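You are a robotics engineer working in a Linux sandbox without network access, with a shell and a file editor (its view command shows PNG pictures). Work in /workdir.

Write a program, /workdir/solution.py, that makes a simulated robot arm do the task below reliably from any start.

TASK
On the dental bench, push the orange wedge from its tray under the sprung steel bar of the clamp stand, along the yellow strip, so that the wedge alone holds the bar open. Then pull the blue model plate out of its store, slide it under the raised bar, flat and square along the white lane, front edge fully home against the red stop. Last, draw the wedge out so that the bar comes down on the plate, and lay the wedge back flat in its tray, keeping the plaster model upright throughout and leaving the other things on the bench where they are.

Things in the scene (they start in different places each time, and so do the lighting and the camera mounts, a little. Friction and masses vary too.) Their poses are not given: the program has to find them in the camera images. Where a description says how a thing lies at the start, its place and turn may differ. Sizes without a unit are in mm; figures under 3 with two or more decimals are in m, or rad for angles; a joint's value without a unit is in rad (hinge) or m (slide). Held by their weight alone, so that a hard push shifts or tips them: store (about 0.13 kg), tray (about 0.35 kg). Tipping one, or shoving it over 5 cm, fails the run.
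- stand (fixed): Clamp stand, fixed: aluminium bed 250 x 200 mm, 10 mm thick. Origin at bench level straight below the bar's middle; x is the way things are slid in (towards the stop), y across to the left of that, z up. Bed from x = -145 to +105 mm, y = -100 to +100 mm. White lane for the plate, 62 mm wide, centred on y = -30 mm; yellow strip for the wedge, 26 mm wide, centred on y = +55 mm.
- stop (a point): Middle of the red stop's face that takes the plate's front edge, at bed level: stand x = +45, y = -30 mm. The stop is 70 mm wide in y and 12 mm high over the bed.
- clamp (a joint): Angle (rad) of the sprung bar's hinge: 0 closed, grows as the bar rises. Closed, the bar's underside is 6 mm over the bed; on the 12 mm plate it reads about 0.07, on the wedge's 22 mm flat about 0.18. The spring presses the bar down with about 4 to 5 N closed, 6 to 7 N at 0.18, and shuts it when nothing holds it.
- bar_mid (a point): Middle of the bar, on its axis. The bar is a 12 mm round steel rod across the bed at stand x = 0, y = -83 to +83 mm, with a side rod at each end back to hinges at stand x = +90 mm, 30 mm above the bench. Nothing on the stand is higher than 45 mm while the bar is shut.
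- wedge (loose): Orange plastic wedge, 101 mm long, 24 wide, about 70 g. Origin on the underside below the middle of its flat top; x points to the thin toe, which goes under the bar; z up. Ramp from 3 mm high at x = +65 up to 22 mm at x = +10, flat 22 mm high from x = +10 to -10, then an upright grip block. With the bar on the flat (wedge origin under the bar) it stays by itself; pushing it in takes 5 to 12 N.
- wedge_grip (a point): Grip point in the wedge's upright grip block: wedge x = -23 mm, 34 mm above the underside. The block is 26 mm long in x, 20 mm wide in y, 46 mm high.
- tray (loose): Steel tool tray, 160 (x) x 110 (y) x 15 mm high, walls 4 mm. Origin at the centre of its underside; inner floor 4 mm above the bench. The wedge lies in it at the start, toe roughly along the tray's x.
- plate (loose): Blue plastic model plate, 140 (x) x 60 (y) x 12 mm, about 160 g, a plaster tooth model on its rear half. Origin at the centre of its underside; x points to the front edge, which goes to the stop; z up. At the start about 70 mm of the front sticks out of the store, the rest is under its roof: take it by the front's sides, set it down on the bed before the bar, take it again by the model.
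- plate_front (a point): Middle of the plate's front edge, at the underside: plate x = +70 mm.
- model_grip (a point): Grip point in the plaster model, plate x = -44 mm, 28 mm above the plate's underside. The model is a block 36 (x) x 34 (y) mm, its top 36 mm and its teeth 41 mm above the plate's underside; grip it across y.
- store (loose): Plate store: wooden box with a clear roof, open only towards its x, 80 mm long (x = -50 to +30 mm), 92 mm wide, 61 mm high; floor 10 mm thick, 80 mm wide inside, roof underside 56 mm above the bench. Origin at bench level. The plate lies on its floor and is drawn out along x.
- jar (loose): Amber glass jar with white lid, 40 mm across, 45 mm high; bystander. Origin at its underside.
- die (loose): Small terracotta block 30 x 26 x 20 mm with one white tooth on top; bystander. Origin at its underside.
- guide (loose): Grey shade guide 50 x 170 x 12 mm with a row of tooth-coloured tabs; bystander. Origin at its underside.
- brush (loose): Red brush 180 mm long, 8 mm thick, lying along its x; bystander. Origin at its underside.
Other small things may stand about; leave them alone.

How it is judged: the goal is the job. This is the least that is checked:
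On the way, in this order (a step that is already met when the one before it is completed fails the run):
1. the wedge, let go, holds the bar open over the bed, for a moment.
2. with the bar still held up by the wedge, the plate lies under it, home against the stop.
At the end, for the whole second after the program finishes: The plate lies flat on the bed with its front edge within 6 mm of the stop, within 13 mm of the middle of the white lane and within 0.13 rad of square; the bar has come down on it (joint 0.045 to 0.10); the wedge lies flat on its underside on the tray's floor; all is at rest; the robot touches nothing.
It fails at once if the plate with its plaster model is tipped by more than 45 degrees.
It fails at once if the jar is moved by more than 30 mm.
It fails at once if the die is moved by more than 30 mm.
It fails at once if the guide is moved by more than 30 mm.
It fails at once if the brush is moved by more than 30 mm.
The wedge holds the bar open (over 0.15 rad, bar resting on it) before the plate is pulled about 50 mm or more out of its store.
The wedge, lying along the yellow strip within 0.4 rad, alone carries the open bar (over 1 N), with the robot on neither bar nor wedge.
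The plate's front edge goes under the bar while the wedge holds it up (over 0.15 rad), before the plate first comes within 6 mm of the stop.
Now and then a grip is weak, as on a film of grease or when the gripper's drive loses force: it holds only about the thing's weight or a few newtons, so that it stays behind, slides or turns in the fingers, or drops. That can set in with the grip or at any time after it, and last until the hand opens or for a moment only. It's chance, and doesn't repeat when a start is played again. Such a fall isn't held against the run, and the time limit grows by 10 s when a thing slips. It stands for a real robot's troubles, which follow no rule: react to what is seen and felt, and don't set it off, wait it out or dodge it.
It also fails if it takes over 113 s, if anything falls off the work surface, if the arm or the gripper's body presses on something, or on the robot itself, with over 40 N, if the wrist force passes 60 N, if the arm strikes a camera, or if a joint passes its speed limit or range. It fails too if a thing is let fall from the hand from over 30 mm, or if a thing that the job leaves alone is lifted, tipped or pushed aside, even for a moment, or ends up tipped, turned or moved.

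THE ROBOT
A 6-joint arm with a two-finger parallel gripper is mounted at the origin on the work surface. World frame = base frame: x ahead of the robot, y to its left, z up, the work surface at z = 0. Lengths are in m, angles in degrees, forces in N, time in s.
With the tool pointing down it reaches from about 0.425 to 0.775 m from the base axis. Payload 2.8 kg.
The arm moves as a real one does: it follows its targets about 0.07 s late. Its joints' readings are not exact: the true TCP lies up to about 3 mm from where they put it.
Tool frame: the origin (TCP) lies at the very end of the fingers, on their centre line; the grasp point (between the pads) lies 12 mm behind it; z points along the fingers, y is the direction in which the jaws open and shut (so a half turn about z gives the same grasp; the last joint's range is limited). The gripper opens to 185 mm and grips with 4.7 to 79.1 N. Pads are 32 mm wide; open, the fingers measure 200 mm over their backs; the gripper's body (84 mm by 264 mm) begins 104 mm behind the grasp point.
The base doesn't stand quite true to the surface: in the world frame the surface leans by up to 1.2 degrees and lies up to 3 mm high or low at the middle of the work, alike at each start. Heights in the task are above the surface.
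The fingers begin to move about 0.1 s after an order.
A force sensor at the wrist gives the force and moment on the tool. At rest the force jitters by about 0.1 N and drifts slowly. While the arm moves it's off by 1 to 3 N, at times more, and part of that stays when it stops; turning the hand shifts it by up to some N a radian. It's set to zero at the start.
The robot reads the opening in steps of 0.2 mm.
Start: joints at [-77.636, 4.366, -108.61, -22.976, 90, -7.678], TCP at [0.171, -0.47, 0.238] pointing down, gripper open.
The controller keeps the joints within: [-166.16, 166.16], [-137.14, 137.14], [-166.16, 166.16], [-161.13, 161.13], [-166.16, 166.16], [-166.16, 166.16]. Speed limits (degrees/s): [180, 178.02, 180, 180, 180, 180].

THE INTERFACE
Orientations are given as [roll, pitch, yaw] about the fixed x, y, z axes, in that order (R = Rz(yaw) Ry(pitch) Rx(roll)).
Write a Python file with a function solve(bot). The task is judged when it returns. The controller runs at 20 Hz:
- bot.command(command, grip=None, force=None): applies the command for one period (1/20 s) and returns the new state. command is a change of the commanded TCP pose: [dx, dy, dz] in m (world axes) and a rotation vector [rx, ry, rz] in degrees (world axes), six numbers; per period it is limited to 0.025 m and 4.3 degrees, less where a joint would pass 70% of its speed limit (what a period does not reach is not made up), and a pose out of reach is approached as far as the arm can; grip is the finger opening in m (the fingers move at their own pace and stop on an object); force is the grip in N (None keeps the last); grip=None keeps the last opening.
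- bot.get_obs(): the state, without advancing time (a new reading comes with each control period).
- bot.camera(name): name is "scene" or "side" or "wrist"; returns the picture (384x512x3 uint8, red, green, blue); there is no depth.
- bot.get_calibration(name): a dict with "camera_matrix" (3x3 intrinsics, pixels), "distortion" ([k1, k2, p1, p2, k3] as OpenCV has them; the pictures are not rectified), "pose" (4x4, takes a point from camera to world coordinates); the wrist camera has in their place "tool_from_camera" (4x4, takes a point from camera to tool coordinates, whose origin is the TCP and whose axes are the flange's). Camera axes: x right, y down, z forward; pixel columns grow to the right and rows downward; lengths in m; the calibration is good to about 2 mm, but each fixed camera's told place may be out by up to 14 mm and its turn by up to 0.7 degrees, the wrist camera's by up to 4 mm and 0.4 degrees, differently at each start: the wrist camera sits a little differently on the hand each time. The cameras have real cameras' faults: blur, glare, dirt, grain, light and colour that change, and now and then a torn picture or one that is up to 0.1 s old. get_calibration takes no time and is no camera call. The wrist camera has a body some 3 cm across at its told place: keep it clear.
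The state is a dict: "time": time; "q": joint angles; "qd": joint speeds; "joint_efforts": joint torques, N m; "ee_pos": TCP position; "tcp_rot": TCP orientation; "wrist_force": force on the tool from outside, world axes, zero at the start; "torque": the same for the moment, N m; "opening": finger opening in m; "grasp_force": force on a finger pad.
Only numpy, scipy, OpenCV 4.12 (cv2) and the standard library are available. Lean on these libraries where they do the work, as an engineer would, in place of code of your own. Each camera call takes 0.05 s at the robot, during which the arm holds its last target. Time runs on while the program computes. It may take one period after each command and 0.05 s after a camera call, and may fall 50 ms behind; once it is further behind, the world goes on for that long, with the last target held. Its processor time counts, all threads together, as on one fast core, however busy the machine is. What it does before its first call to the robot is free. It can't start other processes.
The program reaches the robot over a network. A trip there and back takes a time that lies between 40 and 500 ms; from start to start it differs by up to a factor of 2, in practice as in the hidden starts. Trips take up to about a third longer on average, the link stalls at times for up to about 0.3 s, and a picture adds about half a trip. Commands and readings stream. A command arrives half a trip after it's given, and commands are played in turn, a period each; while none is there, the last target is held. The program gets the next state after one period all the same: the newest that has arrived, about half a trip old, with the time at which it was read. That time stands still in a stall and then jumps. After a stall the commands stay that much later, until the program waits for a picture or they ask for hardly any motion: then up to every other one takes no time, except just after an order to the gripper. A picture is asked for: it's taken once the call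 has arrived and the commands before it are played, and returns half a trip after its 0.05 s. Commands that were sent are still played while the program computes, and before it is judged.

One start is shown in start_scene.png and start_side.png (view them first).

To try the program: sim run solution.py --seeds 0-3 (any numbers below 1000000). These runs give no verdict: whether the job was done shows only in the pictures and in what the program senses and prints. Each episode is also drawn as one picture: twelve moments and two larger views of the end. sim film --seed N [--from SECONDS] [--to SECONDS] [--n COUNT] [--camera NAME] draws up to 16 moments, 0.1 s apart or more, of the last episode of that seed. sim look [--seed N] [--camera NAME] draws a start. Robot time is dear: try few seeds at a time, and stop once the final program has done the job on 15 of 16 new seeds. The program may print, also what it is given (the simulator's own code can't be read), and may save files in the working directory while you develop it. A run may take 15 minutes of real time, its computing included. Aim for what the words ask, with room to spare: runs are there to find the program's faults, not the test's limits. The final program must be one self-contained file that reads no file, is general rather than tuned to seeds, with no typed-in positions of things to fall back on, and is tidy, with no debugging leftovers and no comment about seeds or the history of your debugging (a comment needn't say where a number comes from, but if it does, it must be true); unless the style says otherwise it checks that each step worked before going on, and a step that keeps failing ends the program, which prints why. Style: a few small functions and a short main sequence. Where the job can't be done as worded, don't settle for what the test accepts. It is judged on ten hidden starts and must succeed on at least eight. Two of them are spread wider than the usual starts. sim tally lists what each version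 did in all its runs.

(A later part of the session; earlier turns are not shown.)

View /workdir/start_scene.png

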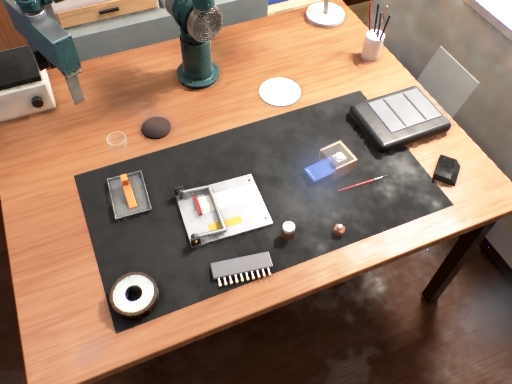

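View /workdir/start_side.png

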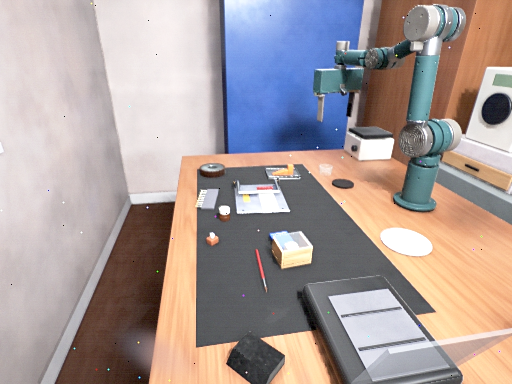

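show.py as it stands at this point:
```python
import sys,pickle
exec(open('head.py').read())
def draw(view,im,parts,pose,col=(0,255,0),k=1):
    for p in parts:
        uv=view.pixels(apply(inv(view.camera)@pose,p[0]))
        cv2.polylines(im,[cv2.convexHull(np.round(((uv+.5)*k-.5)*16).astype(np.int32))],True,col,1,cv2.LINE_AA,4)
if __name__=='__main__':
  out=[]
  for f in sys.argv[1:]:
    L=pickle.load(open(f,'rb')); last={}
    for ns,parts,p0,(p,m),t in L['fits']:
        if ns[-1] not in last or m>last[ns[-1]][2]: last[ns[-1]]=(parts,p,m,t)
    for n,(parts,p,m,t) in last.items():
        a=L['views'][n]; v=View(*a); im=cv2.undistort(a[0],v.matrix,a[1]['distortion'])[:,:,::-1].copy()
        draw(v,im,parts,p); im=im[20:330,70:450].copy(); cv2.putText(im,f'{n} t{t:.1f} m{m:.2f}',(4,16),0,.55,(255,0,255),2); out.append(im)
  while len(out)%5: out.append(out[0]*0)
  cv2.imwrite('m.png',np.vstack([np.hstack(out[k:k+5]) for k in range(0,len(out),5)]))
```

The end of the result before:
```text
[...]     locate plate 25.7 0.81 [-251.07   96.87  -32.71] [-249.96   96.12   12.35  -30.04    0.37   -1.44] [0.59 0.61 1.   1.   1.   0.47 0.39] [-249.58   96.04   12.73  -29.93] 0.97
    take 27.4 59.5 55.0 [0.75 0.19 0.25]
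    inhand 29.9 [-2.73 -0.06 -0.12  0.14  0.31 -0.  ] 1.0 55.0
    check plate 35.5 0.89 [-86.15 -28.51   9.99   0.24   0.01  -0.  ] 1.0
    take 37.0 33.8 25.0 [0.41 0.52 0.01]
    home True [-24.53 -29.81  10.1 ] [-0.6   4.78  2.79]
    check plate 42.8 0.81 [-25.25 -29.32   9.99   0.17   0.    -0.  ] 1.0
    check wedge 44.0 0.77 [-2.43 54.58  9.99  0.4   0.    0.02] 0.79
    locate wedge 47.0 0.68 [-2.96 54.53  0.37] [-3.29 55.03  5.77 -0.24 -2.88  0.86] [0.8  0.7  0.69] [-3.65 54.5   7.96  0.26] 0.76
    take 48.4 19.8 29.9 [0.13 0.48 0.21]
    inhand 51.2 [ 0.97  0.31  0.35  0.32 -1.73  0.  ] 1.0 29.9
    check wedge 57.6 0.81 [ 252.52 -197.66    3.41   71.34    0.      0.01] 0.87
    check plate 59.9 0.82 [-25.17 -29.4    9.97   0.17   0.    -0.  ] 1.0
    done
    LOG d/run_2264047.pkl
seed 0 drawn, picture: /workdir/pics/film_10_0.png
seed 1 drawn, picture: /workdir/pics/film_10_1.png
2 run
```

View /workdir/pics/film_10_1.png

```bash
cd /workdir; python3 show.py d/run_2264131.pkl d/run_2264047.pkl
```

View /workdir/m.png

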